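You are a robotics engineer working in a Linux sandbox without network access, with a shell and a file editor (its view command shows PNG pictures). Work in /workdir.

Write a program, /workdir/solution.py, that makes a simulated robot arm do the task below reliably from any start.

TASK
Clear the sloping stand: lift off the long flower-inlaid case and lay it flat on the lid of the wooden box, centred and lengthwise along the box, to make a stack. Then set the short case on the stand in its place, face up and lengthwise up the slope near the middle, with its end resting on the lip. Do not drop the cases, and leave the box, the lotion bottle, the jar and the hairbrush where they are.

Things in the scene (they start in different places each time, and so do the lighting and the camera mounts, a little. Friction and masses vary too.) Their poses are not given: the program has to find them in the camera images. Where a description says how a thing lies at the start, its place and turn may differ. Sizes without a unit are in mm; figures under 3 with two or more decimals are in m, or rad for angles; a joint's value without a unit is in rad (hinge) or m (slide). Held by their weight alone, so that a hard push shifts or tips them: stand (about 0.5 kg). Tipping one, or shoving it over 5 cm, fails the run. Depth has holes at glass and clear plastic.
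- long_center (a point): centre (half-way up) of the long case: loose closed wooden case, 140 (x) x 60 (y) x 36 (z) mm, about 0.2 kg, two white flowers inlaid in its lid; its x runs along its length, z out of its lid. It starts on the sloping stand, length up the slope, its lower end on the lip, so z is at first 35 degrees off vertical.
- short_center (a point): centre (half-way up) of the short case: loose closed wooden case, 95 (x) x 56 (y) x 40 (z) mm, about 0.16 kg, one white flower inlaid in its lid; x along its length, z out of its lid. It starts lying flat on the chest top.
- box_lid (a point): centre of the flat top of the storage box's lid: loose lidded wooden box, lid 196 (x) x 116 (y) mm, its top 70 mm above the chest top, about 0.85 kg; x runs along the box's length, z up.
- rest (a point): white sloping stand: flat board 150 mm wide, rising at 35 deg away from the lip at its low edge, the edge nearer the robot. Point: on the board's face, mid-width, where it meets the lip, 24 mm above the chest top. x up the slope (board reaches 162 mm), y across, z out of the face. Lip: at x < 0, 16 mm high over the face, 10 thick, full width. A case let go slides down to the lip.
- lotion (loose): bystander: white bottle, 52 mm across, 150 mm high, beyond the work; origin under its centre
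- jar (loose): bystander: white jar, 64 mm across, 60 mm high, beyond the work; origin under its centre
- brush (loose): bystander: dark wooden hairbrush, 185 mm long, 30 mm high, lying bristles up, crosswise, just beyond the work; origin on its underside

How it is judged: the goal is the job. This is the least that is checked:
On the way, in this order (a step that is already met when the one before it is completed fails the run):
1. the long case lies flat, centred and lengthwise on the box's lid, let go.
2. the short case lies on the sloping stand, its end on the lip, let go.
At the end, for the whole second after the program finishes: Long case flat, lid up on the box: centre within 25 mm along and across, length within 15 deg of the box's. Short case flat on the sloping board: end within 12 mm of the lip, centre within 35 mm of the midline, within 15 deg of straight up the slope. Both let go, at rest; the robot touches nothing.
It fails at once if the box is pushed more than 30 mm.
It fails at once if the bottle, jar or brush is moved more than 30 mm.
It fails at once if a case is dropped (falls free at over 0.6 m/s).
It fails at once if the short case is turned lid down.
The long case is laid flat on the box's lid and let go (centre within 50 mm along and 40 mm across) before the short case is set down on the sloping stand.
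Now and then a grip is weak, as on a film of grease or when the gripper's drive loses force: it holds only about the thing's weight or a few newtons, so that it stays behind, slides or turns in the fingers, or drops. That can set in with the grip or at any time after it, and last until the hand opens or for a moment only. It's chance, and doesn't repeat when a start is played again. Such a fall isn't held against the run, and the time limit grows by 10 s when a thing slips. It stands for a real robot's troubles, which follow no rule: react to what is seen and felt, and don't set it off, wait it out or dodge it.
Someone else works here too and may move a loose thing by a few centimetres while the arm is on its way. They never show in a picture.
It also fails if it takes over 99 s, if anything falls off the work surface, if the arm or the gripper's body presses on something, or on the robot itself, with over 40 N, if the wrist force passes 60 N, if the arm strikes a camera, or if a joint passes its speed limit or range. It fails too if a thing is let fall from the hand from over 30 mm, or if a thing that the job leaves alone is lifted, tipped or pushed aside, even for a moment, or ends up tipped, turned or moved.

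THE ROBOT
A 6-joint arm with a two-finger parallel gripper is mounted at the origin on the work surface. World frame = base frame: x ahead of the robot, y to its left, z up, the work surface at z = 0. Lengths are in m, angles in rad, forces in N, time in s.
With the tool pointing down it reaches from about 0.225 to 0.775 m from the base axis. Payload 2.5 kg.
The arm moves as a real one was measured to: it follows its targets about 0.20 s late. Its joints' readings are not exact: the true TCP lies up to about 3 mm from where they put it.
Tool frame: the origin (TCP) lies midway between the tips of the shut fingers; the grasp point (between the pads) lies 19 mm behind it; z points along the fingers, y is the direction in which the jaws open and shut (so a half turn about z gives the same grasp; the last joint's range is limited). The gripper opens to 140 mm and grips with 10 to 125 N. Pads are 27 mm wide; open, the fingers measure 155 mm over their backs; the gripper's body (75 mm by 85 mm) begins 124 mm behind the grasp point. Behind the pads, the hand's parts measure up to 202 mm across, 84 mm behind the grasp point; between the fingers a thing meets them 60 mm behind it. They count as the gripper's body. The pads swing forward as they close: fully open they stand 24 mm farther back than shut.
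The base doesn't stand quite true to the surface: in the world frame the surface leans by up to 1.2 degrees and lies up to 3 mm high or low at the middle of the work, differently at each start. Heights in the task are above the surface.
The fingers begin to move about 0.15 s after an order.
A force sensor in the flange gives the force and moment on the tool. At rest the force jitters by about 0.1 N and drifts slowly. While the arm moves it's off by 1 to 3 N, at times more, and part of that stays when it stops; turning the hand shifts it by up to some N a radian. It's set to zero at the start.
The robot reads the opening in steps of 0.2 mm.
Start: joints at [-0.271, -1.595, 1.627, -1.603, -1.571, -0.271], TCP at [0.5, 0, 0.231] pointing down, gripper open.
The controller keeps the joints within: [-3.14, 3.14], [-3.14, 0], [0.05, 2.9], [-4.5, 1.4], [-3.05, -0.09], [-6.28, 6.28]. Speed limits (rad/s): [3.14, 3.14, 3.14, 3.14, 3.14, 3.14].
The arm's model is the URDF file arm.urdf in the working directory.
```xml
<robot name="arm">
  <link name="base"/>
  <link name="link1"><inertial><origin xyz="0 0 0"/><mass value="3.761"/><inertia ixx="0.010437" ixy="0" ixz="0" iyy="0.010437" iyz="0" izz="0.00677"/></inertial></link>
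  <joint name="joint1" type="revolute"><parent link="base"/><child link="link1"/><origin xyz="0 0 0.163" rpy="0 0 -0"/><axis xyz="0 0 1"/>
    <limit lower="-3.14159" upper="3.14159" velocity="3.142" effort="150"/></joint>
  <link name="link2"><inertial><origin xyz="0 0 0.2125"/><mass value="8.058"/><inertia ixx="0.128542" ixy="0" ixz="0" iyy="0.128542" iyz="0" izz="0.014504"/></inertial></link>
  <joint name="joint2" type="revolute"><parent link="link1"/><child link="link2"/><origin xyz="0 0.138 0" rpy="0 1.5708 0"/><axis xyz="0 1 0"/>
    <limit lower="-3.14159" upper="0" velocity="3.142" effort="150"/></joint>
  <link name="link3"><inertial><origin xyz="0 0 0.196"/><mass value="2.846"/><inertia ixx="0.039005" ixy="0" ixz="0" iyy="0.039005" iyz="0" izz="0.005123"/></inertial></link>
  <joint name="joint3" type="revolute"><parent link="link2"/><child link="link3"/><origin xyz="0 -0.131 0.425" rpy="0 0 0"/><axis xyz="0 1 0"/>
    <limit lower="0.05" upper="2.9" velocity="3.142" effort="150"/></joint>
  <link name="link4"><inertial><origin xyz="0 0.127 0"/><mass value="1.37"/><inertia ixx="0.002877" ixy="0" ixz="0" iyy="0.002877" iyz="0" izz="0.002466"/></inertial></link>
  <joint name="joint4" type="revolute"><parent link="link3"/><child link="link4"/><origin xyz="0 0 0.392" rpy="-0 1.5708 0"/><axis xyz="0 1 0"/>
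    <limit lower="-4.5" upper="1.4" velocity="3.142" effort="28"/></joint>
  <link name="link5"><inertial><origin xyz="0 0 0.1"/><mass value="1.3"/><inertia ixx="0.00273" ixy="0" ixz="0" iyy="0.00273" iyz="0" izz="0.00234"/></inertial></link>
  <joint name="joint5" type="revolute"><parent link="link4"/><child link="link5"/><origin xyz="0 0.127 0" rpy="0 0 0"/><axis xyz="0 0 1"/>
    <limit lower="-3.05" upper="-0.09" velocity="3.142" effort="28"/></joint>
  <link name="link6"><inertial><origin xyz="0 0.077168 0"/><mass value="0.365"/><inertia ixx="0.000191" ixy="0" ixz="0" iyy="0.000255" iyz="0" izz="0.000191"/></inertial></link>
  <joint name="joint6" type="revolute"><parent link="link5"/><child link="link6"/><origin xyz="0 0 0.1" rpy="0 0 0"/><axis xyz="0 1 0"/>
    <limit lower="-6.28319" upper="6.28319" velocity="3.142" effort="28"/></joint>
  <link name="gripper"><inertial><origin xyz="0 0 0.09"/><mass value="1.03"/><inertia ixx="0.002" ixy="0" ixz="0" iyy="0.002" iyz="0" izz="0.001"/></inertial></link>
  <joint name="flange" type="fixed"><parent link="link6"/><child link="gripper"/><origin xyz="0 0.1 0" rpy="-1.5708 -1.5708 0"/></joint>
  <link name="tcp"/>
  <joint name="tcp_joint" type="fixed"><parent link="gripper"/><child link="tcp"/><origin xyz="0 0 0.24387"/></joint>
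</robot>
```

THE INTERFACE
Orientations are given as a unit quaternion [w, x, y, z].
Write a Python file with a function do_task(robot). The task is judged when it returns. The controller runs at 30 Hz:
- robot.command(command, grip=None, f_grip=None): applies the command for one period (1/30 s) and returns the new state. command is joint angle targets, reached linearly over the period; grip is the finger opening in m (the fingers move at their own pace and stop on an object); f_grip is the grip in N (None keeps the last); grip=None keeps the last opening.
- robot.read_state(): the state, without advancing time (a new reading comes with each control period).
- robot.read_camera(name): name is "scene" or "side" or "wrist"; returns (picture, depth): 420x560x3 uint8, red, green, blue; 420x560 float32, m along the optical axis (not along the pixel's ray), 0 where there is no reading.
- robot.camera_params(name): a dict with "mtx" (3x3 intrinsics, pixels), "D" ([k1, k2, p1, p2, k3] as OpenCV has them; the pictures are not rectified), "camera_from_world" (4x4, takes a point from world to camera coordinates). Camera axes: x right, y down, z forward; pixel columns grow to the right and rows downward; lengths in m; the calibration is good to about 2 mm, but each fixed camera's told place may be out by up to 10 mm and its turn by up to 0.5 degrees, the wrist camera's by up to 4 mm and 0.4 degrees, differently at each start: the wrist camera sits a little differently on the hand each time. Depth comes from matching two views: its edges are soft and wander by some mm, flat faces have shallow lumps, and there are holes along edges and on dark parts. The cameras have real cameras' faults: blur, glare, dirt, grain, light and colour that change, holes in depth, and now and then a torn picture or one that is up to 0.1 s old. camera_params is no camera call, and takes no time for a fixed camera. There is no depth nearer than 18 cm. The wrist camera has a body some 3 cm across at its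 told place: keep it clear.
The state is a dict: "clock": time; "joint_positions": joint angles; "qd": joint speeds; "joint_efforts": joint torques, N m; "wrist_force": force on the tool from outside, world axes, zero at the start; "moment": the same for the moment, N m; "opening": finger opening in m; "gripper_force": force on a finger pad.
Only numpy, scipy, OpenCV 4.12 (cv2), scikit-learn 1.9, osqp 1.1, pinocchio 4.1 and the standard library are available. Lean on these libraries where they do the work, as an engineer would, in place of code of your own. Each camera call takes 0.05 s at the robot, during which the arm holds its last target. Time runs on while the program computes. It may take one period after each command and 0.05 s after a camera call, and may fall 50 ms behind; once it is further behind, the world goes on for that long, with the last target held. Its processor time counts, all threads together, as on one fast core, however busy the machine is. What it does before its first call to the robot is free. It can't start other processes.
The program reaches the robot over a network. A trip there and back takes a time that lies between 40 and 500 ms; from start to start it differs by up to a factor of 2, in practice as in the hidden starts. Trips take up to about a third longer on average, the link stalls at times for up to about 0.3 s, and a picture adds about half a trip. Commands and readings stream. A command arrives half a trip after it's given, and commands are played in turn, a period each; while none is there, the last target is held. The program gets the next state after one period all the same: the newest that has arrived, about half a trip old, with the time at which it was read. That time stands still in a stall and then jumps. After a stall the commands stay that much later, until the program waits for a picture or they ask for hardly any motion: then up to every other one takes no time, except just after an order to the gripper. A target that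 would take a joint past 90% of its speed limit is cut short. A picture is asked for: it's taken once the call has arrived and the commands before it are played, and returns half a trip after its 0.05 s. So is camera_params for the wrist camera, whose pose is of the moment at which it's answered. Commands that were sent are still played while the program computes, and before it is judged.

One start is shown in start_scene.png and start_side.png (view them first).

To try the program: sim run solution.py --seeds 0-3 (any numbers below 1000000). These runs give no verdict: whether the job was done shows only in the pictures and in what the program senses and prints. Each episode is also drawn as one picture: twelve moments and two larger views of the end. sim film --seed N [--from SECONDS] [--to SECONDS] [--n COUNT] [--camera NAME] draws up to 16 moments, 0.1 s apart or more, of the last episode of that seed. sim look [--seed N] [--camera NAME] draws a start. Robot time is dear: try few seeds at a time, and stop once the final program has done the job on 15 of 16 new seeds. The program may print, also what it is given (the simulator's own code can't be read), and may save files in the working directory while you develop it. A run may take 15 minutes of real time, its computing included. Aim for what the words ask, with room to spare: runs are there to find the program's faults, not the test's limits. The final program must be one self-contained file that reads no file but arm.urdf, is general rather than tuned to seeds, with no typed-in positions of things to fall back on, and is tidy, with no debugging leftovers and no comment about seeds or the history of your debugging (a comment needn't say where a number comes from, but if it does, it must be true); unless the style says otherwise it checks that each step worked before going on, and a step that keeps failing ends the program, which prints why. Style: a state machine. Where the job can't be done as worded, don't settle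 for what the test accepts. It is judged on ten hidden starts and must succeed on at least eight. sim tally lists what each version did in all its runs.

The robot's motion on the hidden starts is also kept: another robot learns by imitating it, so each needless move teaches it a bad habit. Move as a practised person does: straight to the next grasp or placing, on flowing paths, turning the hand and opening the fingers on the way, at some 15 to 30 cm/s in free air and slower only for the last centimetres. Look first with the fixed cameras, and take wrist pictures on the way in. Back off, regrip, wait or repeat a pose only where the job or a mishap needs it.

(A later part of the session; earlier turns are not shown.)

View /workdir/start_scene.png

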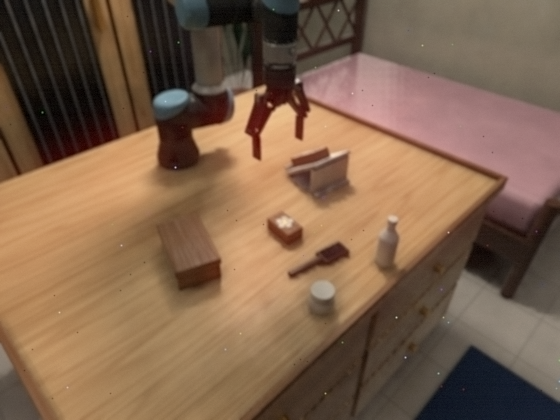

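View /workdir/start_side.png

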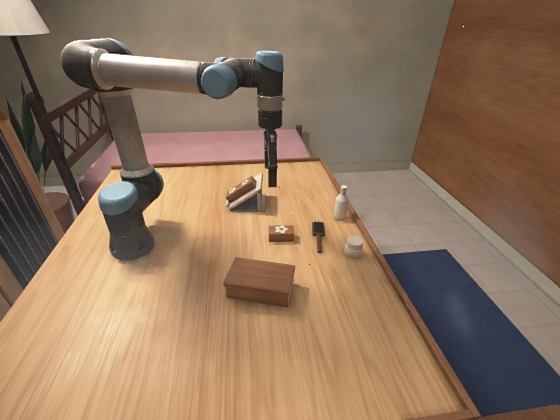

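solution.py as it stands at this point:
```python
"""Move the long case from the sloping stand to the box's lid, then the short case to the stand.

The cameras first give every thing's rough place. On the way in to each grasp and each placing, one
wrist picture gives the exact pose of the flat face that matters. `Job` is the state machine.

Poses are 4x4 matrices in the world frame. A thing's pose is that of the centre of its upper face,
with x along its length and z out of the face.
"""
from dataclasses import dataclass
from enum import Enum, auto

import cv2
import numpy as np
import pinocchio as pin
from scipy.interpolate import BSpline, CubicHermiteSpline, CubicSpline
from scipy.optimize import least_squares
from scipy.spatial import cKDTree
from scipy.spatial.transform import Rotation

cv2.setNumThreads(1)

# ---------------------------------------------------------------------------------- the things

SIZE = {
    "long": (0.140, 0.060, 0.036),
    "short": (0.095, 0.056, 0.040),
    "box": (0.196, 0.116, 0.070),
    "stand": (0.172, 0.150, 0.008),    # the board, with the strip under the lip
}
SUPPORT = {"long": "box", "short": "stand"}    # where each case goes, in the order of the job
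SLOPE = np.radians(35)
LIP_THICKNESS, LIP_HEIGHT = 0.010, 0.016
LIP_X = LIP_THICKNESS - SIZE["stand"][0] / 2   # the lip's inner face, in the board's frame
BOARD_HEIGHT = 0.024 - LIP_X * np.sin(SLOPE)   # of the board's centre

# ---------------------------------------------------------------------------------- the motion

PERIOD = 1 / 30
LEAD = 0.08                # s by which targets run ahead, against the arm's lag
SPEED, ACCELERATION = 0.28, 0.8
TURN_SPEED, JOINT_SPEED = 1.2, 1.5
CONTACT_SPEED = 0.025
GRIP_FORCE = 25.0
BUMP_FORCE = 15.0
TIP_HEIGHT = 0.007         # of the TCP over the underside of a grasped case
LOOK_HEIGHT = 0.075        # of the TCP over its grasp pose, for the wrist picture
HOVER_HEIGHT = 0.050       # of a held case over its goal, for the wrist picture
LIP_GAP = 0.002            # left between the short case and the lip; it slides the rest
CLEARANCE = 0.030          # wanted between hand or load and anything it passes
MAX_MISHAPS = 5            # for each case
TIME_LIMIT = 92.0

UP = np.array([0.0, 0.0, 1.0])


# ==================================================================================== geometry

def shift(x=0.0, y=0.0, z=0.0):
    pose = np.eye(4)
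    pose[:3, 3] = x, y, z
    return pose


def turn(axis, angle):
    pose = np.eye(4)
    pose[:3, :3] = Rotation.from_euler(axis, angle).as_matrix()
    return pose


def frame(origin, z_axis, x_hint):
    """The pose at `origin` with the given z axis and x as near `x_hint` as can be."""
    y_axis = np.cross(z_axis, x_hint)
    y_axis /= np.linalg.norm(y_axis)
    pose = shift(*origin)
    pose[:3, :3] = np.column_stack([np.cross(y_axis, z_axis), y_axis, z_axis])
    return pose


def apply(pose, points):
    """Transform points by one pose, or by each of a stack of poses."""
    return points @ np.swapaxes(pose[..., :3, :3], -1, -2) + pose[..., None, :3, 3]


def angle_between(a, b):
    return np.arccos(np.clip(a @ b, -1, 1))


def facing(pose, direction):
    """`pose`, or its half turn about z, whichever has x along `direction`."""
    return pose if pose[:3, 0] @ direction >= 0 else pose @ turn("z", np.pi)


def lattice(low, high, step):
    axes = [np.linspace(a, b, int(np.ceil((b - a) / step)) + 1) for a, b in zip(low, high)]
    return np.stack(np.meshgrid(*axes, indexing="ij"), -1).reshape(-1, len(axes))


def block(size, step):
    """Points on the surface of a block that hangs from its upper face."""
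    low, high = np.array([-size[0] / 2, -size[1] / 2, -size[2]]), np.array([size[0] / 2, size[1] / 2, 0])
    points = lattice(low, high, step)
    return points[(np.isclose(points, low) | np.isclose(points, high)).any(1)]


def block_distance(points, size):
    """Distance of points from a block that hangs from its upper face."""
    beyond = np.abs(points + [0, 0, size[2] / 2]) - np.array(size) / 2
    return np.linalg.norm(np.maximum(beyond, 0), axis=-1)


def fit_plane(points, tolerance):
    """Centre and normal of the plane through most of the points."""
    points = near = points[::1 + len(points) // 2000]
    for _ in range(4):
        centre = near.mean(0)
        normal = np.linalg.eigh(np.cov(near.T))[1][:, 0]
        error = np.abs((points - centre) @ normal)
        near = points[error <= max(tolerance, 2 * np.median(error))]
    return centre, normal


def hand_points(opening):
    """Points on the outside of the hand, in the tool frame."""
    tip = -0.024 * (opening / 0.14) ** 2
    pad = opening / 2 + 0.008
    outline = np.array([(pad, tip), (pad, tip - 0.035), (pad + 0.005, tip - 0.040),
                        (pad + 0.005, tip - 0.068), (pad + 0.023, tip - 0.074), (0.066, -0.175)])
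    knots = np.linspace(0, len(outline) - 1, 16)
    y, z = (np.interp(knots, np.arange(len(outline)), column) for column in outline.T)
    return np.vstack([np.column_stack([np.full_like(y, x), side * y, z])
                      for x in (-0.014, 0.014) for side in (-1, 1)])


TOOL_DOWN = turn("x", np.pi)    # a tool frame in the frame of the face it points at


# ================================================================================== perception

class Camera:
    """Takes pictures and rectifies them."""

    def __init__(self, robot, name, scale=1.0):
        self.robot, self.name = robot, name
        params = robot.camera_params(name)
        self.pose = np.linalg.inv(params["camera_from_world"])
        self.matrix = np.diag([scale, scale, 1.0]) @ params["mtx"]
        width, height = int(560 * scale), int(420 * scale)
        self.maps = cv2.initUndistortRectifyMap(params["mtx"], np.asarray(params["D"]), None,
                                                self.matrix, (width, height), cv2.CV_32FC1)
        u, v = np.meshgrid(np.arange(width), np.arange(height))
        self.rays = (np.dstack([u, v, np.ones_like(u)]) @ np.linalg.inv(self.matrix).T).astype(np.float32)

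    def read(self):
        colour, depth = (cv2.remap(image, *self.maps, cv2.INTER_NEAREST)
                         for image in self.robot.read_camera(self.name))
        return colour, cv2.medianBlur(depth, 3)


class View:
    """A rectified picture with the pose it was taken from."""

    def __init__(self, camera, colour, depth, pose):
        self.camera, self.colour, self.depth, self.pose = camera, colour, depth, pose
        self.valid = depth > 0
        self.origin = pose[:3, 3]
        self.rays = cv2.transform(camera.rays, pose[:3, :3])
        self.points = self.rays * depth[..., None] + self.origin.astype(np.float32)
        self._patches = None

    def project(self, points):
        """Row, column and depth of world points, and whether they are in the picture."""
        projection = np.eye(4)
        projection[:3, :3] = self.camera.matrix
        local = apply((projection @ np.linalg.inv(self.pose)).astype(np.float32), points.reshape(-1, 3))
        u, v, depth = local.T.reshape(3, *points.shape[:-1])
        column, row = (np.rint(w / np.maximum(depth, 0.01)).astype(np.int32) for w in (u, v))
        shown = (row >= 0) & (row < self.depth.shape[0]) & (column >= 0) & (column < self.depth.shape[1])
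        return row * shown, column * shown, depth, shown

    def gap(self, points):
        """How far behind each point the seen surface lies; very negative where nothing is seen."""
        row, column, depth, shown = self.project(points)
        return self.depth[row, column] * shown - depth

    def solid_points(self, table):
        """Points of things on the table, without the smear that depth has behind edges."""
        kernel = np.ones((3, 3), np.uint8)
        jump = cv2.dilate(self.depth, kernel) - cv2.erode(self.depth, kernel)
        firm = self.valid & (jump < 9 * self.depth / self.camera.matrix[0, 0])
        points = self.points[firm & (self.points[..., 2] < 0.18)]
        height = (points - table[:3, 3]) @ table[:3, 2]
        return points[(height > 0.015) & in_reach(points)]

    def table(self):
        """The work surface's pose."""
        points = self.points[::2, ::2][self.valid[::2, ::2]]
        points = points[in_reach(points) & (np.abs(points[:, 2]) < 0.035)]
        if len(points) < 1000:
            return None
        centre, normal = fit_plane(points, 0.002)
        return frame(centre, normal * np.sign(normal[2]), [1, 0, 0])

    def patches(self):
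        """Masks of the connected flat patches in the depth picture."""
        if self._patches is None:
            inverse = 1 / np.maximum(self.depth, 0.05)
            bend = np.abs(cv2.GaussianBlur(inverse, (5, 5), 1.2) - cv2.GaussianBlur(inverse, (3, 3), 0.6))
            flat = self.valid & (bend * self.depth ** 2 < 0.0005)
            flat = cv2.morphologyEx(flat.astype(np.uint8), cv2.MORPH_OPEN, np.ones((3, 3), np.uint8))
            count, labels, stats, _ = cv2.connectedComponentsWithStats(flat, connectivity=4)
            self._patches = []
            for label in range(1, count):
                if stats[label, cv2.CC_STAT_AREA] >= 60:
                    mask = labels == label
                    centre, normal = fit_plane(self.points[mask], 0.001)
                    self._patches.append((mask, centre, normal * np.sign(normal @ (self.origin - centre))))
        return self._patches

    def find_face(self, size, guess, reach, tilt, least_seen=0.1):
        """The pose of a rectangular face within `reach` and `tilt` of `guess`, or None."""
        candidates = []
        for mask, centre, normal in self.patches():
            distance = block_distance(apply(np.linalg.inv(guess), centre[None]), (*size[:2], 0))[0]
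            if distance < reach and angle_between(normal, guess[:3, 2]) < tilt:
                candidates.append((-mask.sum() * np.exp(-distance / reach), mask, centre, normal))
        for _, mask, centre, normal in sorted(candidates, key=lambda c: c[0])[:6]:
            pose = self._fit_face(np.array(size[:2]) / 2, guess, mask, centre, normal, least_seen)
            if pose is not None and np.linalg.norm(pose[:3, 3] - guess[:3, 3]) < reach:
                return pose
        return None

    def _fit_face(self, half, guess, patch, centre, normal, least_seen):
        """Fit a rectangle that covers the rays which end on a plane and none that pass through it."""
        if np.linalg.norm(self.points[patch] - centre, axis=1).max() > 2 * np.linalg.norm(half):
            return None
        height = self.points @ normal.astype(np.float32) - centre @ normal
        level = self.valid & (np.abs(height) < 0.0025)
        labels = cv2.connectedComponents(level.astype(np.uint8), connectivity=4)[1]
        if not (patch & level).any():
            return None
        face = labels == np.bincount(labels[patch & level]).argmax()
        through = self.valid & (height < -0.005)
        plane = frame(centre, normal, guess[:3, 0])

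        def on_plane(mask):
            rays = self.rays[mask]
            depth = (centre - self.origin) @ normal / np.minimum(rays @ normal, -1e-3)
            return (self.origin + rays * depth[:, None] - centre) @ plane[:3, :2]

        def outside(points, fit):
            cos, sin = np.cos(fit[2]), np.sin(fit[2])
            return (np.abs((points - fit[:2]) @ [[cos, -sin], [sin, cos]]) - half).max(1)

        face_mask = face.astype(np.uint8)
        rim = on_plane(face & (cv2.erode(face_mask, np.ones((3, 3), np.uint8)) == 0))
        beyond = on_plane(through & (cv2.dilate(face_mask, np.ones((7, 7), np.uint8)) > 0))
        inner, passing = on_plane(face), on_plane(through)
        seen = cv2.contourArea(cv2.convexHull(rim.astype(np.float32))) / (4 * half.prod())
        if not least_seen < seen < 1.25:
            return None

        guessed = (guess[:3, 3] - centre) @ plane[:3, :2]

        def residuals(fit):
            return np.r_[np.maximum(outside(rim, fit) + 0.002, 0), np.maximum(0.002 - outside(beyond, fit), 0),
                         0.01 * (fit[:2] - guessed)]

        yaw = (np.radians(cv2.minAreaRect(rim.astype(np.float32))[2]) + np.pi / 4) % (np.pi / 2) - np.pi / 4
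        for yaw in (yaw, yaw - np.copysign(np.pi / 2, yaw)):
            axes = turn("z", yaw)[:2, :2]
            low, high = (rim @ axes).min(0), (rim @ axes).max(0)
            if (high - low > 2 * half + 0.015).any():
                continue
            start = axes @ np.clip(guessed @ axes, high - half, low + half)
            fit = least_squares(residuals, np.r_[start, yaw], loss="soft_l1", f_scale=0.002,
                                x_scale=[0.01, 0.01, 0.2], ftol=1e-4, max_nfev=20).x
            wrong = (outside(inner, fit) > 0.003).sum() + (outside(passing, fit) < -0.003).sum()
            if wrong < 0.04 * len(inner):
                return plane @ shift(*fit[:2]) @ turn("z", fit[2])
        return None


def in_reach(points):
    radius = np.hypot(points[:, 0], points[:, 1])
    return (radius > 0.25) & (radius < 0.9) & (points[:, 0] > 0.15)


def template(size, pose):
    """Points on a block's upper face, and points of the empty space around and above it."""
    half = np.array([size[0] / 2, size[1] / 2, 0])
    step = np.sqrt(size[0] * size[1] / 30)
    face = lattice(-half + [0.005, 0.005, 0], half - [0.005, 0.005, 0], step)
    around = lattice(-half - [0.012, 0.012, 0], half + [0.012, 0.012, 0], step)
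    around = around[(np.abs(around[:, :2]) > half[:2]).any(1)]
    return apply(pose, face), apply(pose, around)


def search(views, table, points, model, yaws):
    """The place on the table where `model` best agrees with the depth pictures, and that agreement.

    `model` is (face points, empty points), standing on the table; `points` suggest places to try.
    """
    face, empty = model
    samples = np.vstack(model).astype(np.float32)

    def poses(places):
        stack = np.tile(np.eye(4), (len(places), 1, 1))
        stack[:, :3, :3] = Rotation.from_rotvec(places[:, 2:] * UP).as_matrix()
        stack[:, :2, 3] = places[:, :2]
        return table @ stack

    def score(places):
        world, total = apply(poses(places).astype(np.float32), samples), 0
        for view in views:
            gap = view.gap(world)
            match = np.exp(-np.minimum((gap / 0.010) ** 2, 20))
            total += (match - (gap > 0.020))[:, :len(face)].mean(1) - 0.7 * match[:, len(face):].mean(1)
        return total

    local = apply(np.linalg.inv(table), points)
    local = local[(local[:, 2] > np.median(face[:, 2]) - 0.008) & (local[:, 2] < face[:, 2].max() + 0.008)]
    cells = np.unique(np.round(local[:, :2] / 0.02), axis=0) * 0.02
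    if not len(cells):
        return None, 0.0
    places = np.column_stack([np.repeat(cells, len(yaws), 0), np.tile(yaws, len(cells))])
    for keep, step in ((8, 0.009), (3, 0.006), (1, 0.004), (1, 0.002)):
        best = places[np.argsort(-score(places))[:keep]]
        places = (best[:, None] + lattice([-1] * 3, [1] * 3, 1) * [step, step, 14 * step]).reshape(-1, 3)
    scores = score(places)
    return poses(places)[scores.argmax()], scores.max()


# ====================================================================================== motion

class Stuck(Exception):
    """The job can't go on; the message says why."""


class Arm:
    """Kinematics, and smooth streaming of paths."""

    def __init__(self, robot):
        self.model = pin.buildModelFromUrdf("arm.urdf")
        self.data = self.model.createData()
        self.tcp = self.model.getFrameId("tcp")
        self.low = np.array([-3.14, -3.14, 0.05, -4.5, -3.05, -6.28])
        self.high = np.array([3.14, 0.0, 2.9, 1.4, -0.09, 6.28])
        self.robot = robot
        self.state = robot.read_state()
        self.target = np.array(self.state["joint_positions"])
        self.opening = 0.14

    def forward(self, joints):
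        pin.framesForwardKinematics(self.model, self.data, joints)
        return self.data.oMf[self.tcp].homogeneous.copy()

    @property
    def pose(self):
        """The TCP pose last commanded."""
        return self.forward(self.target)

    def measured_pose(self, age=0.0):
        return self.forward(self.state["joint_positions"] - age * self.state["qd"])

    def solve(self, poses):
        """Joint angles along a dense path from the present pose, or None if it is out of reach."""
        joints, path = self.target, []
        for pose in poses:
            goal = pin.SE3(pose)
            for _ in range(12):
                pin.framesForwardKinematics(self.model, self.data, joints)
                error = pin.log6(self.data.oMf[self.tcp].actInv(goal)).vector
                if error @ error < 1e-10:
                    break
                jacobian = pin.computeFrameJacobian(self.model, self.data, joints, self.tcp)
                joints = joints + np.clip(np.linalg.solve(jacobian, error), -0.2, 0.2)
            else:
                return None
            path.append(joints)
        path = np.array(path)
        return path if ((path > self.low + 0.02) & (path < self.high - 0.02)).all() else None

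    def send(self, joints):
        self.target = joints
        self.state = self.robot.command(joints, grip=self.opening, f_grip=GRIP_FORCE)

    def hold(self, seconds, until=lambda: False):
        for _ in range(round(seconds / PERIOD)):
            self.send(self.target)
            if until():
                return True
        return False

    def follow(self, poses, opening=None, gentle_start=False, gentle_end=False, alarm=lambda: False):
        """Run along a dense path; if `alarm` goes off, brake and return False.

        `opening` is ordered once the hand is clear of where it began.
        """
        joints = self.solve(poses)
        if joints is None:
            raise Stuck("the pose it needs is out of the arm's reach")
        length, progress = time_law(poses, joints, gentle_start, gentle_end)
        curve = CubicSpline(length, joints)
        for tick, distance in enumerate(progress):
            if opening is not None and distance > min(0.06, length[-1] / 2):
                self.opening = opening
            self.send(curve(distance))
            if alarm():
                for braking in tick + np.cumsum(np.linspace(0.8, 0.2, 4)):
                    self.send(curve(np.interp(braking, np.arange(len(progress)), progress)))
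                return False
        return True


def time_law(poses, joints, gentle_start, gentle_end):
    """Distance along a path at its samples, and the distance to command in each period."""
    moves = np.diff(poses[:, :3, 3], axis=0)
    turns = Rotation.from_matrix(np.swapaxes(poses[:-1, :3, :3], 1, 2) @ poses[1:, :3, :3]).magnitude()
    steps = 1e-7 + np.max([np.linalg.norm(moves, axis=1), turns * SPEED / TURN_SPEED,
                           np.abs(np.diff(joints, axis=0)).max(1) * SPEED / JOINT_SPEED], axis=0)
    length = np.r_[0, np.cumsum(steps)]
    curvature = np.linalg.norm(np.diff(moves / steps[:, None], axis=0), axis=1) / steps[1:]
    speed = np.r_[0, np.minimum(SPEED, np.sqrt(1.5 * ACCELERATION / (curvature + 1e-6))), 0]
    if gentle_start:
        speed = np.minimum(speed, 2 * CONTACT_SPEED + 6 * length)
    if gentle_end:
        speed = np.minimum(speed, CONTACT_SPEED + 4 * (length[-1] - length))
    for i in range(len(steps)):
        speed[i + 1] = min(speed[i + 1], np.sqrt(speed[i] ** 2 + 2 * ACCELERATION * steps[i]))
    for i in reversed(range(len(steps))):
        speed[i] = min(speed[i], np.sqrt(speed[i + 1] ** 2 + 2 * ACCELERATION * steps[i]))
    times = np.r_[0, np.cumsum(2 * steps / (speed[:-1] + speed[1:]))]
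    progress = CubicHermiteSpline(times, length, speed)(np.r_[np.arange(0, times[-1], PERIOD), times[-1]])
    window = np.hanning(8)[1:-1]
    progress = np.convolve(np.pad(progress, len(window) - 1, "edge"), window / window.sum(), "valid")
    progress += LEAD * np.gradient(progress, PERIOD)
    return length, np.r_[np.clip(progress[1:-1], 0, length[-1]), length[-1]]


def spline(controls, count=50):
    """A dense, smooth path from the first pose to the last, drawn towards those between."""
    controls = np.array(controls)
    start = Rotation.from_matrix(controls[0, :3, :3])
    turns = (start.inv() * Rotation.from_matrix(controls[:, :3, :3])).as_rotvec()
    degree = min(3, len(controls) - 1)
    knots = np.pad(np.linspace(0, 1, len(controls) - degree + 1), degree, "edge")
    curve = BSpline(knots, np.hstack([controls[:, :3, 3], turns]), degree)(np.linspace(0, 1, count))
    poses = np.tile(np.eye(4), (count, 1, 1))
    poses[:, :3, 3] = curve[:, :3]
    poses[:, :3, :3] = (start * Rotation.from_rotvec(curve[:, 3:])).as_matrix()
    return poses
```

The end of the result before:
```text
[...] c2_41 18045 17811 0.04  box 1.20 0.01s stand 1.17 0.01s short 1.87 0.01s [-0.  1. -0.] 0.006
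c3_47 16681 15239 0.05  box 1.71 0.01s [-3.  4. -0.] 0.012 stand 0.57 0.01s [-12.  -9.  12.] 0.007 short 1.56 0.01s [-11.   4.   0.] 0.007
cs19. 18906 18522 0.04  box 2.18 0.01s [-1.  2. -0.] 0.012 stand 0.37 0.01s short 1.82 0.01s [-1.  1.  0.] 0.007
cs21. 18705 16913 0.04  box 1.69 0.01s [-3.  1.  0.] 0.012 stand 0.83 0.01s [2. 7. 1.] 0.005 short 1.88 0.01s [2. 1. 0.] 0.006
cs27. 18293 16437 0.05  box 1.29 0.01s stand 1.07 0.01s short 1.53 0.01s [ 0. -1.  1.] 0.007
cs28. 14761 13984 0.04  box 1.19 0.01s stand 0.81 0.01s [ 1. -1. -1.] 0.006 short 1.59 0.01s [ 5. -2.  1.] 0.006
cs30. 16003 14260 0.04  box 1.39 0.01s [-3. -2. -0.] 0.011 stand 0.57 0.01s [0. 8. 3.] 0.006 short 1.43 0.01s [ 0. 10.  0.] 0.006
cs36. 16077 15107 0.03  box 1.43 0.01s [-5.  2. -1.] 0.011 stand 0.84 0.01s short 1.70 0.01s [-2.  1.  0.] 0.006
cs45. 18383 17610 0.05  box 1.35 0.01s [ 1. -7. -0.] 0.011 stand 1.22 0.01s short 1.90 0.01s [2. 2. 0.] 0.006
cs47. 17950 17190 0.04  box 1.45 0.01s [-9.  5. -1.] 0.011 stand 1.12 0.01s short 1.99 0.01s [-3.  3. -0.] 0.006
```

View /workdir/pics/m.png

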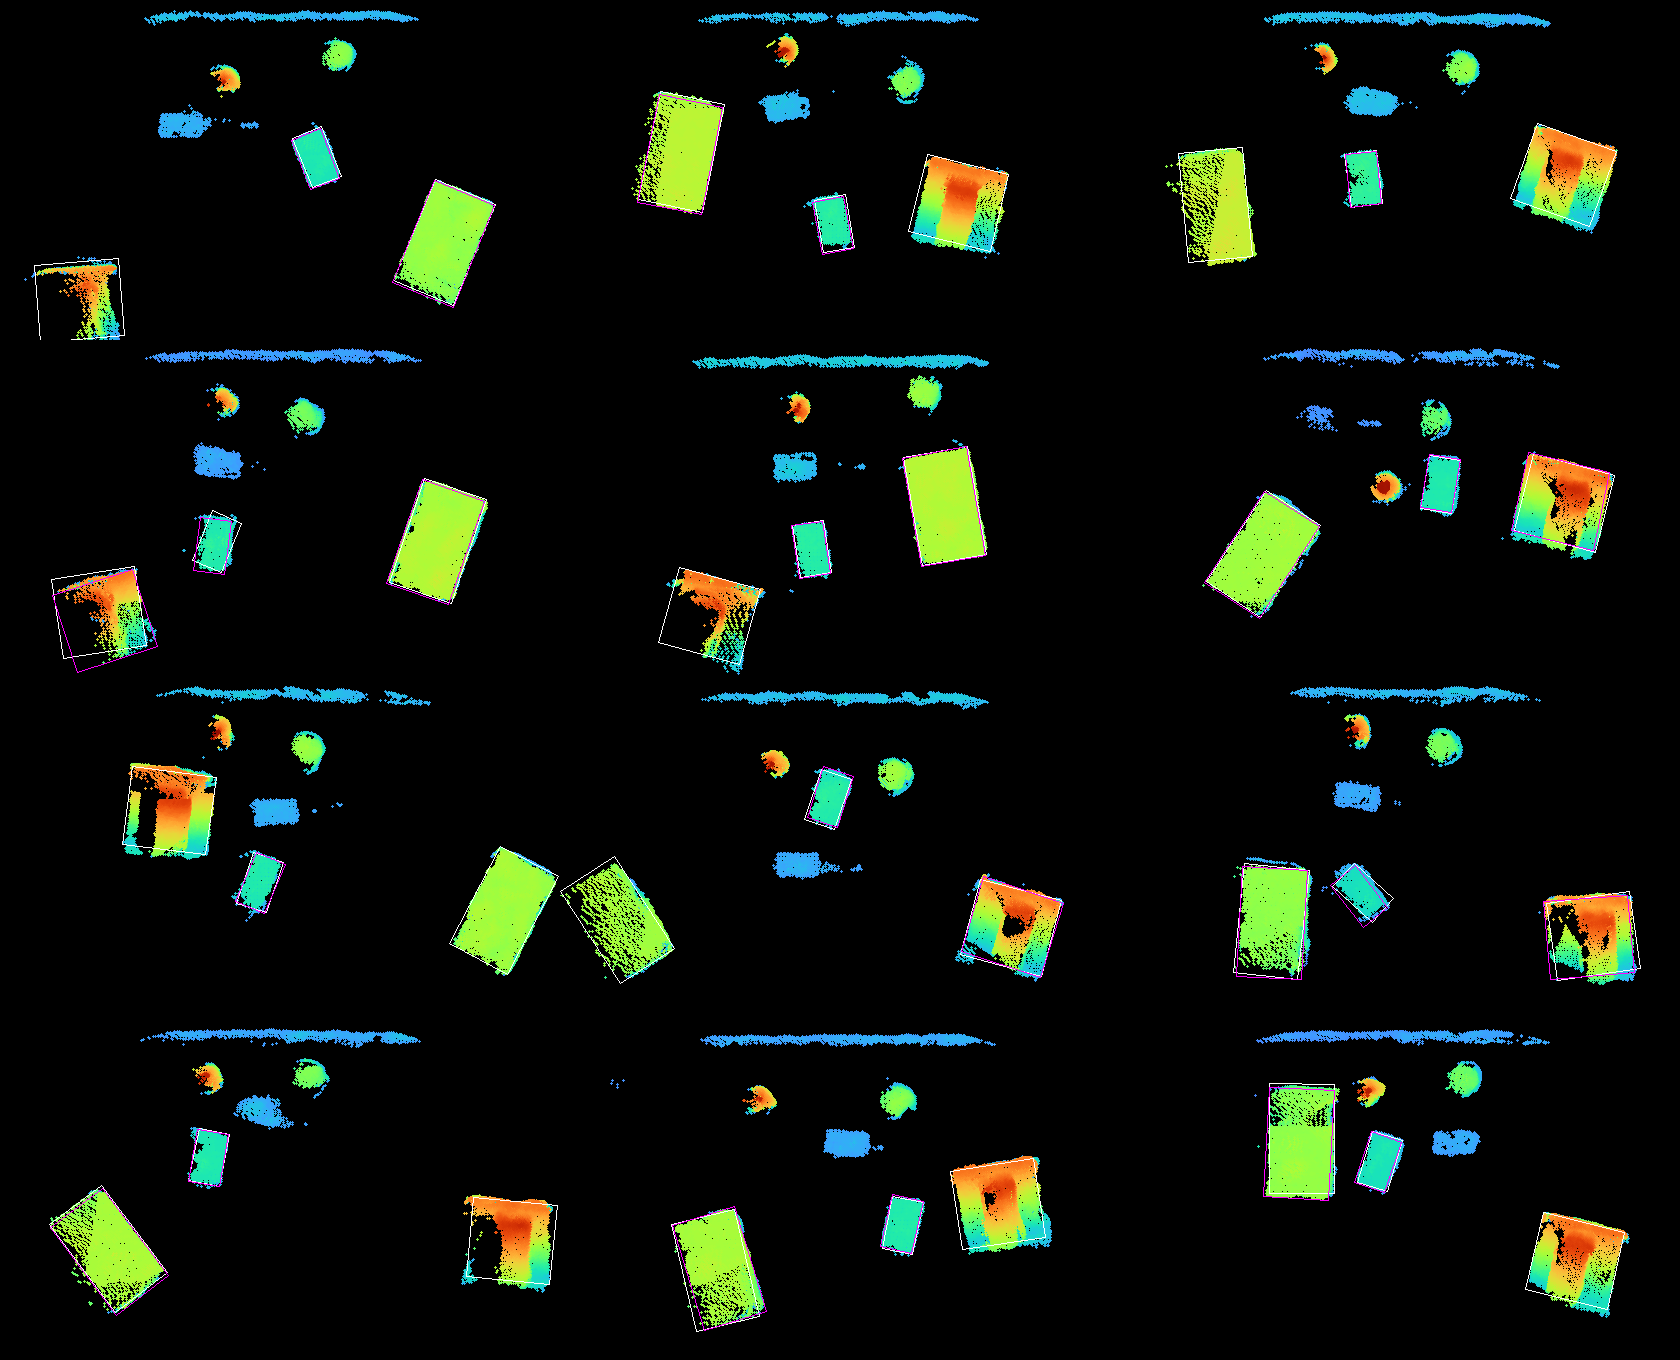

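```bash
cd /workdir; sed -i 's/^LEAD = 0.08 /LEAD = 0.11 /; s/\[:6\]:/[:10]:/' solution.py; cat >> solution.py <<'E'


def moved(pose, offset):
    return shift(*offset) @ pose


# ======================================================================================= scene

class Scene:
    """What is known about where things are."""

    def __init__(self, table):
        self.table = table
        self.pose = {}
        self.size = dict(SIZE)
        self.set_bystanders(np.empty((0, 3)))

    def goal(self, case):
        """Where a case belongs."""
        length, _, height = SIZE[case]
        along = LIP_X + length / 2 if SUPPORT[case] == "stand" else 0.0
        return self.pose[SUPPORT[case]] @ shift(along, 0, height)

    def in_place(self, case):
        goal = self.goal(case)
        error = np.linalg.inv(goal) @ facing(self.pose[case], goal[:3, 0])
        along = 0.008 if SUPPORT[case] == "stand" else 0.015
        return (self.size[case] == SIZE[case] and (np.abs(error[:3, 3]) < [along, 0.015, 0.005]).all()
                and angle_between(error[:3, 2], UP) < np.radians(4) and error[0, 0] > np.cos(np.radians(8)))

    def blocks(self, ignore=()):
        """(pose, size) of the blocks that make up the known things."""
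        blocks = [(pose, self.size[name]) for name, pose in self.pose.items() if name not in ignore]
        if "stand" in self.pose and "stand" not in ignore:
            board, width = self.pose["stand"], SIZE["stand"][1]
            lip = board @ shift(LIP_X - LIP_THICKNESS / 2, 0, LIP_HEIGHT)
            foot = board @ turn("y", SLOPE) @ shift(z=0.02 - BOARD_HEIGHT)
            back = board @ turn("y", SLOPE) @ shift(0.055, 0, 0.03)
            blocks += [(lip, (LIP_THICKNESS, width, LIP_HEIGHT)), (foot, (0.16, width, 0.02)),
                       (back, (0.03, width, 0.1))]
        return blocks

    def block_distance(self, points, ignore=()):
        return np.min([block_distance(apply(np.linalg.inv(pose), points), size)
                       for pose, size in self.blocks(ignore)], axis=0)

    def set_bystanders(self, points):
        """Keep, thinned out, the points that belong to none of the known things."""
        if len(points):
            points = points[self.block_distance(points) > 0.018]
            points = points[np.unique(np.round(points / 0.005) @ [1e6, 1e3, 1], return_index=True)[1]]
            neighbours = cKDTree(points).query_ball_point(points, 0.011, return_length=True)
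            points = points[neighbours >= 5]
        self.bystanders = points
        self.tree = cKDTree(points)

    def clearance(self, poses, points, ignore):
        """At each tool pose, how near the tool-frame points come to anything."""
        world = apply(poses, points)
        nearest = self.tree.query(world, distance_upper_bound=2 * CLEARANCE)[0]
        return np.minimum(nearest, self.block_distance(world, ignore)).min(1)

    def best_opening(self, case, grasp):
        """The opening that shares the room best between the case and its neighbours."""
        underside = apply(self.pose[case], np.array([[0, 0, -self.size[case][2]]]))
        ignore = [case] + [name for name in SUPPORT.values() if block_distance(
            apply(np.linalg.inv(self.pose[name]), underside), SIZE[name])[0] < 0.01]
        way_in = np.array([grasp @ shift(z=-back) for back in np.arange(0, 0.07, 0.015)])
        width = self.size[case][1]
        return width + 2 * max((0.025, 0.020, 0.016, 0.013, 0.010), key=lambda slack: min(
            slack, self.clearance(way_in, hand_points(width + 2 * slack), ignore).min()))


def survey_scene(views):
    """Rough poses of all things from a wrist view and the fixed views, or None."""
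    table = views[0].table()
    if table is None:
        return None
    views = views[:1] + [levelled(view, table) for view in views[1:]]
    points = agreed_points(views, table)
    scene = Scene(table)

    board = shift(z=BOARD_HEIGHT) @ turn("y", -SLOPE)
    on_board = shift(LIP_X + SIZE["long"][0] / 2, 0, SIZE["long"][2])
    board_face, board_around = template(SIZE["stand"], board)
    case_face, case_around = template(SIZE["long"], board @ on_board)
    uncovered = np.abs(board_face[:, 1]) > SIZE["long"][1] / 2
    loaded_stand = np.vstack([board_face[uncovered], case_face]), np.vstack([board_around, case_around])

    for name in ("box", "stand", "short"):
        if name == "stand":
            lying, model, yaws, least = board, loaded_stand, np.radians(np.arange(-60, 61, 15)), 0.15
        else:
            lying = shift(z=SIZE[name][2])
            model, yaws, least = template(SIZE[name], lying), ANY_YAW, 0.5
        place, score = search(views, table, points, model, yaws)
        if score < least:
            return None
        scene.pose[name] = facing(place @ lying, FORWARD)
        if name == "stand":
            scene.pose["long"] = scene.pose["stand"] @ on_board
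        points = points[scene.block_distance(points) > 0.012]
    scene.set_bystanders(points)
    return scene


def levelled(view, table):
    """A fixed camera's view, with its pose corrected so that it sees the table where it is."""
    seen = view.table()
    if seen is None:
        return view
    normal = table[:3, 2]
    foot = seen[:3, 3] - normal * ((seen[:3, 3] - table[:3, 3]) @ normal)
    return View(view.camera, view.colour, view.depth,
                frame(foot, normal, FORWARD) @ np.linalg.inv(seen) @ view.pose)


def agreed_points(views, table):
    """Points of things on the table that no view sees through."""
    points = np.vstack([view.solid_points(table) for view in views])
    for view in views:
        points = points[view.gap(points) < 0.03]
    return points


# =============================================================================== state machine

class State(Enum):
    SURVEY = auto()      # find everything
    APPROACH = auto()    # go over the case and measure it
    GRASP = auto()       # go down and grip it
    CARRY = auto()       # take it over its goal; measure the goal and the case in the hand
    PLACE = auto()       # set it down
    RELEASE = auto()     # let go and check how it lies
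    SEARCH = auto()      # find a case that isn't where it was thought to be
    WITHDRAW = auto()    # leave the finished work
    DONE = auto()


class Job:
    """Each state is the method of the same name; it returns the next state."""

    def __init__(self, robot):
        self.arm = Arm(robot)
        self.robot = robot
        self.fixed = [Camera(robot, name) for name in ("scene", "side")]
        self.wrist = Camera(robot, "wrist", scale=0.5)
        self.mount = np.linalg.inv(self.arm.pose) @ self.wrist.pose
        self.scene = None
        self.to_do = list(SUPPORT)
        self.held = None          # pose of the gripped case in the tool frame
        self.low = False          # whether the hand is down among the things
        self.mishaps = 0

    @property
    def case(self):
        return self.to_do[0]

    def run(self):
        state = State.SURVEY
        while state is not State.DONE:
            if self.arm.state["clock"] > TIME_LIMIT:
                raise Stuck("time is up")
            self.say(state.name)
            state = getattr(self, state.name.lower())()

    def say(self, text):
        print(f"{self.arm.state['clock']:5.1f} s  {text}")

    def mishap(self, what, then):
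        self.say(what)
        self.mishaps += 1
        if self.mishaps > MAX_MISHAPS:
            raise Stuck(f"too many mishaps; the last: {what}")
        return then

    # ------------------------------------------------------------------------------- sensing

    def wrist_view(self):
        picture = self.wrist.read()
        self.arm.state = self.robot.read_state()
        return View(self.wrist, *picture, self.arm.measured_pose(age=0.03) @ self.mount)

    def fixed_views(self):
        return [View(camera, *camera.read(), camera.pose) for camera in self.fixed]

    def measure(self, view, name, reach=0.07, least_seen=0.1):
        """Update a thing's pose from a wrist view; False if it isn't seen."""
        guess = self.scene.pose[name]
        pose = view.find_face(self.scene.size[name], guess, reach, np.radians(25), least_seen)
        if pose is None:
            return False
        if name == "stand":
            up_slope = self.scene.table[:3, 2]
            if angle_between(frame(pose[:3, 3], pose[:3, 2], up_slope)[:3, 0], pose[:3, 0]) > np.radians(6):
                return False
        self.scene.pose[name] = facing(pose, FORWARD)
        return True

    def dropped(self):
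        """Whether the fingers have closed past the case; notes where the case was until then."""
        if self.arm.state["opening"] < self.scene.size[self.case][1] - 0.008:
            return True
        self.scene.pose[self.case] = self.arm.measured_pose() @ self.held
        return False

    def bump_alarm(self):
        rest = self.arm.state["wrist_force"]
        return lambda: np.linalg.norm(self.arm.state["wrist_force"] - rest) > BUMP_FORCE

    # -------------------------------------------------------------------------------- moving

    def grasp_pose(self):
        depth = self.scene.size[self.case][2] - TIP_HEIGHT
        return facing(self.scene.pose[self.case], FORWARD) @ shift(z=-depth) @ TOOL_DOWN

    def travel(self, goal, opening=None):
        """Go to `goal` on the lowest arc that clears everything; False if cut short."""
        start, carrying = self.arm.pose, self.held is not None
        points, ignore = hand_points(max(self.arm.opening, opening or 0)), []
        if carrying:
            size, ignore = self.scene.size[self.case], [self.case]
            points = np.vstack([hand_points(size[1]), apply(self.held, block(size, 0.02))])
        paths, margins = [], []
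        for rise in np.arange(0, 0.16, 0.025):
            if self.low:
                controls = [start, start @ shift(z=-0.035), moved(start @ shift(z=-0.07), rise * UP)]
            else:
                controls = [start] + [moved(start, rise * UP)] * int(rise > 0)
            path = spline(controls + [moved(goal @ shift(z=-0.015), rise * UP), goal])
            room = self.scene.clearance(path, points, ignore)
            wanted = np.minimum(CLEARANCE, np.min([
                room[end] + 0.25 * np.linalg.norm(path[:, :3, 3] - path[end, :3, 3], axis=1)
                for end in (0, -1)], axis=0))
            paths.append(path)
            margins.append(min(0, (room - wanted).min()))
            if margins[-1] > -0.003:
                break
        path = paths[np.argmax(np.array(margins) > max(margins) - 0.003)]
        bumped = self.bump_alarm()
        gentle_start, self.low = self.low and carrying, False
        return self.arm.follow(path, opening, gentle_start=gentle_start,
                               alarm=lambda: bumped() or (carrying and self.dropped()))

    def lose_case(self):
        self.held = None
        self.low = False
        return self.mishap(f"the {self.case} case slipped out of the hand", State.SEARCH)

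    # -------------------------------------------------------------------------------- states

    def survey(self):
        fixed = self.fixed_views()
        self.scene = survey_scene([self.wrist_view()] + fixed)
        if self.scene is None:
            return self.mishap("can't find the box, the stand and the cases", State.SURVEY)
        return State.APPROACH

    def approach(self):
        grasp = self.grasp_pose()
        if not self.travel(grasp @ shift(z=-LOOK_HEIGHT), self.scene.best_opening(self.case, grasp)):
            self.low = True
            return self.mishap("bumped into something", State.SEARCH)
        view = self.wrist_view()
        if not self.measure(view, self.case, least_seen=0.4):
            return self.mishap(f"the {self.case} case isn't where it was", State.SEARCH)
        for name in SUPPORT.values():
            if np.linalg.norm(self.scene.pose[name][:3, 3] - self.scene.pose[self.case][:3, 3]) < 0.1:
                self.measure(view, name)
        return self.next_case() if self.scene.in_place(self.case) else State.GRASP

    def grasp(self):
        arm, grasp = self.arm, self.grasp_pose()
        arm.opening = self.scene.best_opening(self.case, grasp)
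        self.low = True
        if not arm.follow(spline([arm.pose, grasp @ shift(z=-0.06), grasp @ shift(z=-0.04), grasp], 30),
                          alarm=self.bump_alarm()):
            return self.mishap("bumped into something on the way to the grasp", State.APPROACH)
        opening, arm.opening = arm.opening, 0.0
        width = self.scene.size[self.case][1]
        arm.hold(2.0, until=lambda: arm.state["opening"] < width - 0.008 or (
            arm.state["opening"] < width + 0.004 and arm.state["gripper_force"] > GRIP_FORCE / 2))
        if abs(arm.state["opening"] - width) > 0.005:
            self.open_hand(opening)
            return self.mishap(f"the fingers missed the {self.case} case", State.APPROACH)
        self.held = np.linalg.inv(grasp) @ facing(self.scene.pose[self.case], FORWARD)
        return State.CARRY

    def open_hand(self, opening):
        arm = self.arm
        arm.opening, self.held = opening, None
        arm.hold(1.5, until=lambda: arm.state["opening"] > opening - 0.01)

    def carry(self):
        case, scene = self.case, self.scene
        # Short of the box's centre, so that the held case doesn't hide the lid from the camera.
        aside = 0.010 if SUPPORT[case] == "stand" else -0.030
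        if not self.travel(scene.goal(case) @ shift(aside, 0, HOVER_HEIGHT) @ np.linalg.inv(self.held)):
            if self.dropped():
                return self.lose_case()
            self.low = True
            return self.mishap("bumped into something", State.CARRY)
        view = self.wrist_view()
        if self.dropped():
            return self.lose_case()
        tool = view.pose @ np.linalg.inv(self.mount)
        seen = view.find_face(scene.size[case], tool @ self.held, 0.07, np.radians(60), 0.2)
        if seen is None:
            return self.mishap(f"can't see the {case} case in the hand", State.CARRY)
        self.held = facing(np.linalg.inv(tool) @ seen, FORWARD)
        if not self.measure(view, SUPPORT[case]):
            return self.mishap(f"can't see the {SUPPORT[case]}", State.CARRY)
        return State.PLACE

    def place(self):
        # On the stand, come down clear of the lip and only then close in on it.
        gap, clear = (LIP_GAP, 0.009) if SUPPORT[self.case] == "stand" else (0.0, 0.0)
        goal, grip = self.scene.goal(self.case), np.linalg.inv(self.held)
        controls = [goal @ shift(x, 0, z) @ grip for x, z in ((clear, 0.028), (clear, 0.010), (gap, 0))]
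        bumped = self.bump_alarm()
        self.low = True
        self.arm.follow(spline([self.arm.pose] + controls, 30), gentle_end=True,
                        alarm=lambda: bumped() or self.dropped())
        if self.dropped():
            return self.lose_case()
        self.arm.hold(PERIOD * 2)
        return State.RELEASE

    def release(self):
        arm, case, scene = self.arm, self.case, self.scene
        scene.pose[case] = arm.pose @ self.held
        arm.opening, self.held = scene.best_opening(case, arm.pose), None
        arm.hold(0.3)
        view = self.wrist_view()
        free = lambda: arm.state["opening"] > scene.size[case][1] + 0.012
        if not free() and not arm.hold(1.5, until=free):
            raise Stuck("the fingers don't open")
        self.measure(view, SUPPORT[case], reach=0.03)
        if not self.measure(view, case, reach=0.03, least_seen=0.2) or not scene.in_place(case):
            return self.mishap(f"the {case} case isn't seen to lie in its place", State.APPROACH)
        return self.next_case()

    def next_case(self):
        error = np.linalg.inv(self.scene.goal(self.case)) @ self.scene.pose[self.case]
        self.say("the {} case lies in its place: {:.0f} mm along, {:.0f} mm across, {:.0f} deg".format(
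            self.case, *(1000 * error[:2, 3]), np.degrees(np.arctan(error[1, 0] / error[0, 0]))))
        self.to_do.pop(0)
        self.mishaps = 0
        return State.APPROACH if self.to_do else State.WITHDRAW

    def search(self):
        case, scene = self.case, self.scene
        x, y, _ = scene.pose.pop(case)[:3, 3]
        if not self.travel(shift(x - 0.04, y, 0.22) @ TOOL_DOWN, 0.14):
            raise Stuck("bumped")
        view = self.wrist_view()
        length, width, height = SIZE[case]
        for size in ((length, width, height), (length, height, width)):
            pose = view.find_face(size, shift(x, y, 0.06), 0.25, np.radians(55), 0.6)
            if pose is not None:
                scene.pose[case], scene.size[case] = facing(pose, FORWARD), size
                return State.APPROACH
        raise Stuck("lost")

    def withdraw(self):
        if self.low:
            self.arm.follow(spline([self.arm.pose, self.arm.pose @ shift(z=-0.08)], 20))
        return State.DONE


def do_task(robot):
    try:
        Job(robot).run()
    except Stuck as reason:
        print(f"Giving up: {reason}.")
    else:
        print("Both cases are in their places.")
E
python3 - <<'E'
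s=open('solution.py').read()
s=s.replace('''UP = np.array([0.0, 0.0, 1.0])
''','''FORWARD, UP = np.array([1.0, 0.0, 0.0]), np.array([0.0, 0.0, 1.0])
ANY_YAW = np.radians(np.arange(-90, 90, 15))
''')
s=s.replace('''    """Distance of points from a block that hangs from its upper face."""''','''    """Distance of points from a block that hangs from its upper face; negative inside it."""''')
s=s.replace("return np.linalg.norm(np.maximum(beyond, 0), axis=-1)","return np.linalg.norm(np.maximum(beyond, 0), axis=-1) + np.minimum(beyond.max(-1), 0)")
open('solution.py','w').write(s)
E
cat > devtail.py <<'E'

import pickle as _pk, traceback as _tb, os as _os
class _Proxy:
    def __init__(s,r): s.r=r; s.log=[]; s.pics=[]; s.params={}
    def command(s,q,grip=None,f_grip=None):
        st=s.r.command(q,grip=grip,f_grip=f_grip); s.log.append((np.array(q),grip,st)); return st
    def read_state(s): return s.r.read_state()
    def camera_params(s,n): s.params[n]=s.r.camera_params(n); return s.params[n]
    def read_camera(s,n):
        im=s.r.read_camera(n); s.pics.append((n,im,s.r.read_state(),len(s.log))); return im
_ff=View.find_face
def _find(self,size,guess,*a,**k):
    p=_ff(self,size,guess,*a,**k); _P.faces.append((len(_P.pics)-1,self.pose,size,guess,a,k,p))
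    if p is None: print('        face',size,'NONE')
    else:
        e=np.linalg.inv(guess)@p; print('        face',size,(e[:3,3]*1e3).round(1),np.degrees(Rotation.from_matrix(e[:3,:3]).as_rotvec()).round(1))
    return p
View.find_face=_find
_do=do_task
def do_task(robot):
    global _P
    _P=_Proxy(robot); _P.faces=[]
    try: _do(_P)
    except Exception: print(_tb.format_exc())
    tag='%05d'%(int(1e6*_P.params['side']['camera_from_world'][0][3])%100000); print('tag',tag)
    _pk.dump((_P.log,_P.pics,_P.params,_P.faces),open(f'data/r{tag}.pkl','wb'))
E
cat > dev.sh <<'E'
cat solution.py devtail.py > dev.py; sim run dev.py --seeds $1
E
sh dev.sh 0-1
```

```text
seed 0: ran (18.94 s, 0.1 s of it while the program computed)
  peaks (forces smoothed over 0.04 s; joint_speed as a share of its limit): {'wrist_N': 10.53, 'joint_speed': 0.35}
  printed:
      0.0 s  SURVEY
      1.1 s  APPROACH
            face (0.14, 0.06, 0.036) [-2.6  2.6  0. ] [ 1.6 -0.2  2.7]
            face (0.172, 0.15, 0.008) [ 0.4 -8.9 -0.3] [ 1.5 -0.2  2.7]
      3.1 s  GRASP
      4.5 s  CARRY
            face (0.14, 0.06, 0.036) [-1.3 -0.   0.6] [-0.2  0.2  0.6]
            face (0.196, 0.116, 0.07) [ 0.3  3.3 -0.6] [-0.   0.2  5.2]
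      7.7 s  PLACE
      8.7 s  RELEASE
            face (0.196, 0.116, 0.07) [ 0.4 -2.3  0.2] [-0.  -0.2  0.2]
            face (0.14, 0.06, 0.036) [0.1 0.6 0.2] [ 0.1 -0.3 -0.6]
      9.3 s  the long case lies in its place: -0 mm along, 3 mm across, -1 deg
      9.3 s  APPROACH
            face (0.095, 0.056, 0.04) [ 1.4 -1.  -0.6] [ 0.1 -0.   1.8]
     11.3 s  GRASP
     12.7 s  CARRY
            face (0.095, 0.056, 0.04) [ 0.7 -0.   1.2] [-0.2  1.   0.6]
            face (0.172, 0.15, 0.008) [-4.2  0.3  0.9] [-0.4  0.  -0.5]
     15.0 s  PLACE
     16.0 s  RELEASE
            face (0.172, 0.15, 0.008) [ 1.2  1.3 -1.4] [-0.4  0.1  0. ]
            face (0.095, 0.056, 0.04) [ 0.6  0.4 -0.4] [0.1 0.2 0.6]
     16.7 s  the short case lies in its place: 1 mm along, -1 mm across, 1 deg
     16.7 s  WITHDRAW
    Both cases are in their places.
    tag 41934
seed 1: ran (20.22 s, 0.07 s of it while the program computed)
  peaks (forces smoothed over 0.04 s; joint_speed as a share of its limit): {'wrist_N': 14.24, 'joint_speed': 0.37}
  printed:
      0.0 s  SURVEY
      1.2 s  APPROACH
            face (0.14, 0.06, 0.036) [-8.6 11.2  3.3] [ 2.6 -0.4  4.3]
            face (0.172, 0.15, 0.008) [-8.6  3.1  2.6] [ 2.5 -0.5  4.3]
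      3.5 s  GRASP
      4.9 s  CARRY
      5.1 s  bumped into something
      5.1 s  CARRY
            face (0.14, 0.06, 0.036) [-0.6  4.   0.6] [-0.1  0.5 -0.1]
            face (0.196, 0.116, 0.07) [-4.7  2.3 -0.6] [ 0.   0.3 -1.7]
      8.4 s  PLACE
      9.4 s  RELEASE
            face (0.196, 0.116, 0.07) [-0.2  1.6  0.4] [ 0.1 -0.3  0.3]
            face (0.14, 0.06, 0.036) [ 0.1 -0.   0.8] [-0.  -0.2  0.1]
     10.1 s  the long case lies in its place: 0 mm along, -2 mm across, -0 deg
     10.1 s  APPROACH
            face (0.095, 0.056, 0.04) [ 3.7  5.1 -0.1] [-0. -0.  3.]
     12.6 s  GRASP
     14.0 s  CARRY
            face (0.095, 0.056, 0.04) [0.5 3.7 0.5] [-0.1  0.5  1.1]
            face (0.172, 0.15, 0.008) [-1.2 -1.7  0.2] [ 0.   0.3 -0.2]
     16.2 s  PLACE
     17.2 s  RELEASE
            face (0.172, 0.15, 0.008) [ 1.3 -0.5  0.2] [-0.   0.1  0.3]
            face (0.095, 0.056, 0.04) [1.3 1.  0.6] [-0.   0.3  0.3]
     17.9 s  the short case lies in its place: 2 mm along, 2 mm across, 0 deg
     17.9 s  WITHDRAW
    Both cases are in their places.
    tag 47357
seed 0 drawn, picture: /workdir/pics/film_15_0.png
seed 1 drawn, picture: /workdir/pics/film_15_1.png
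2 run
```

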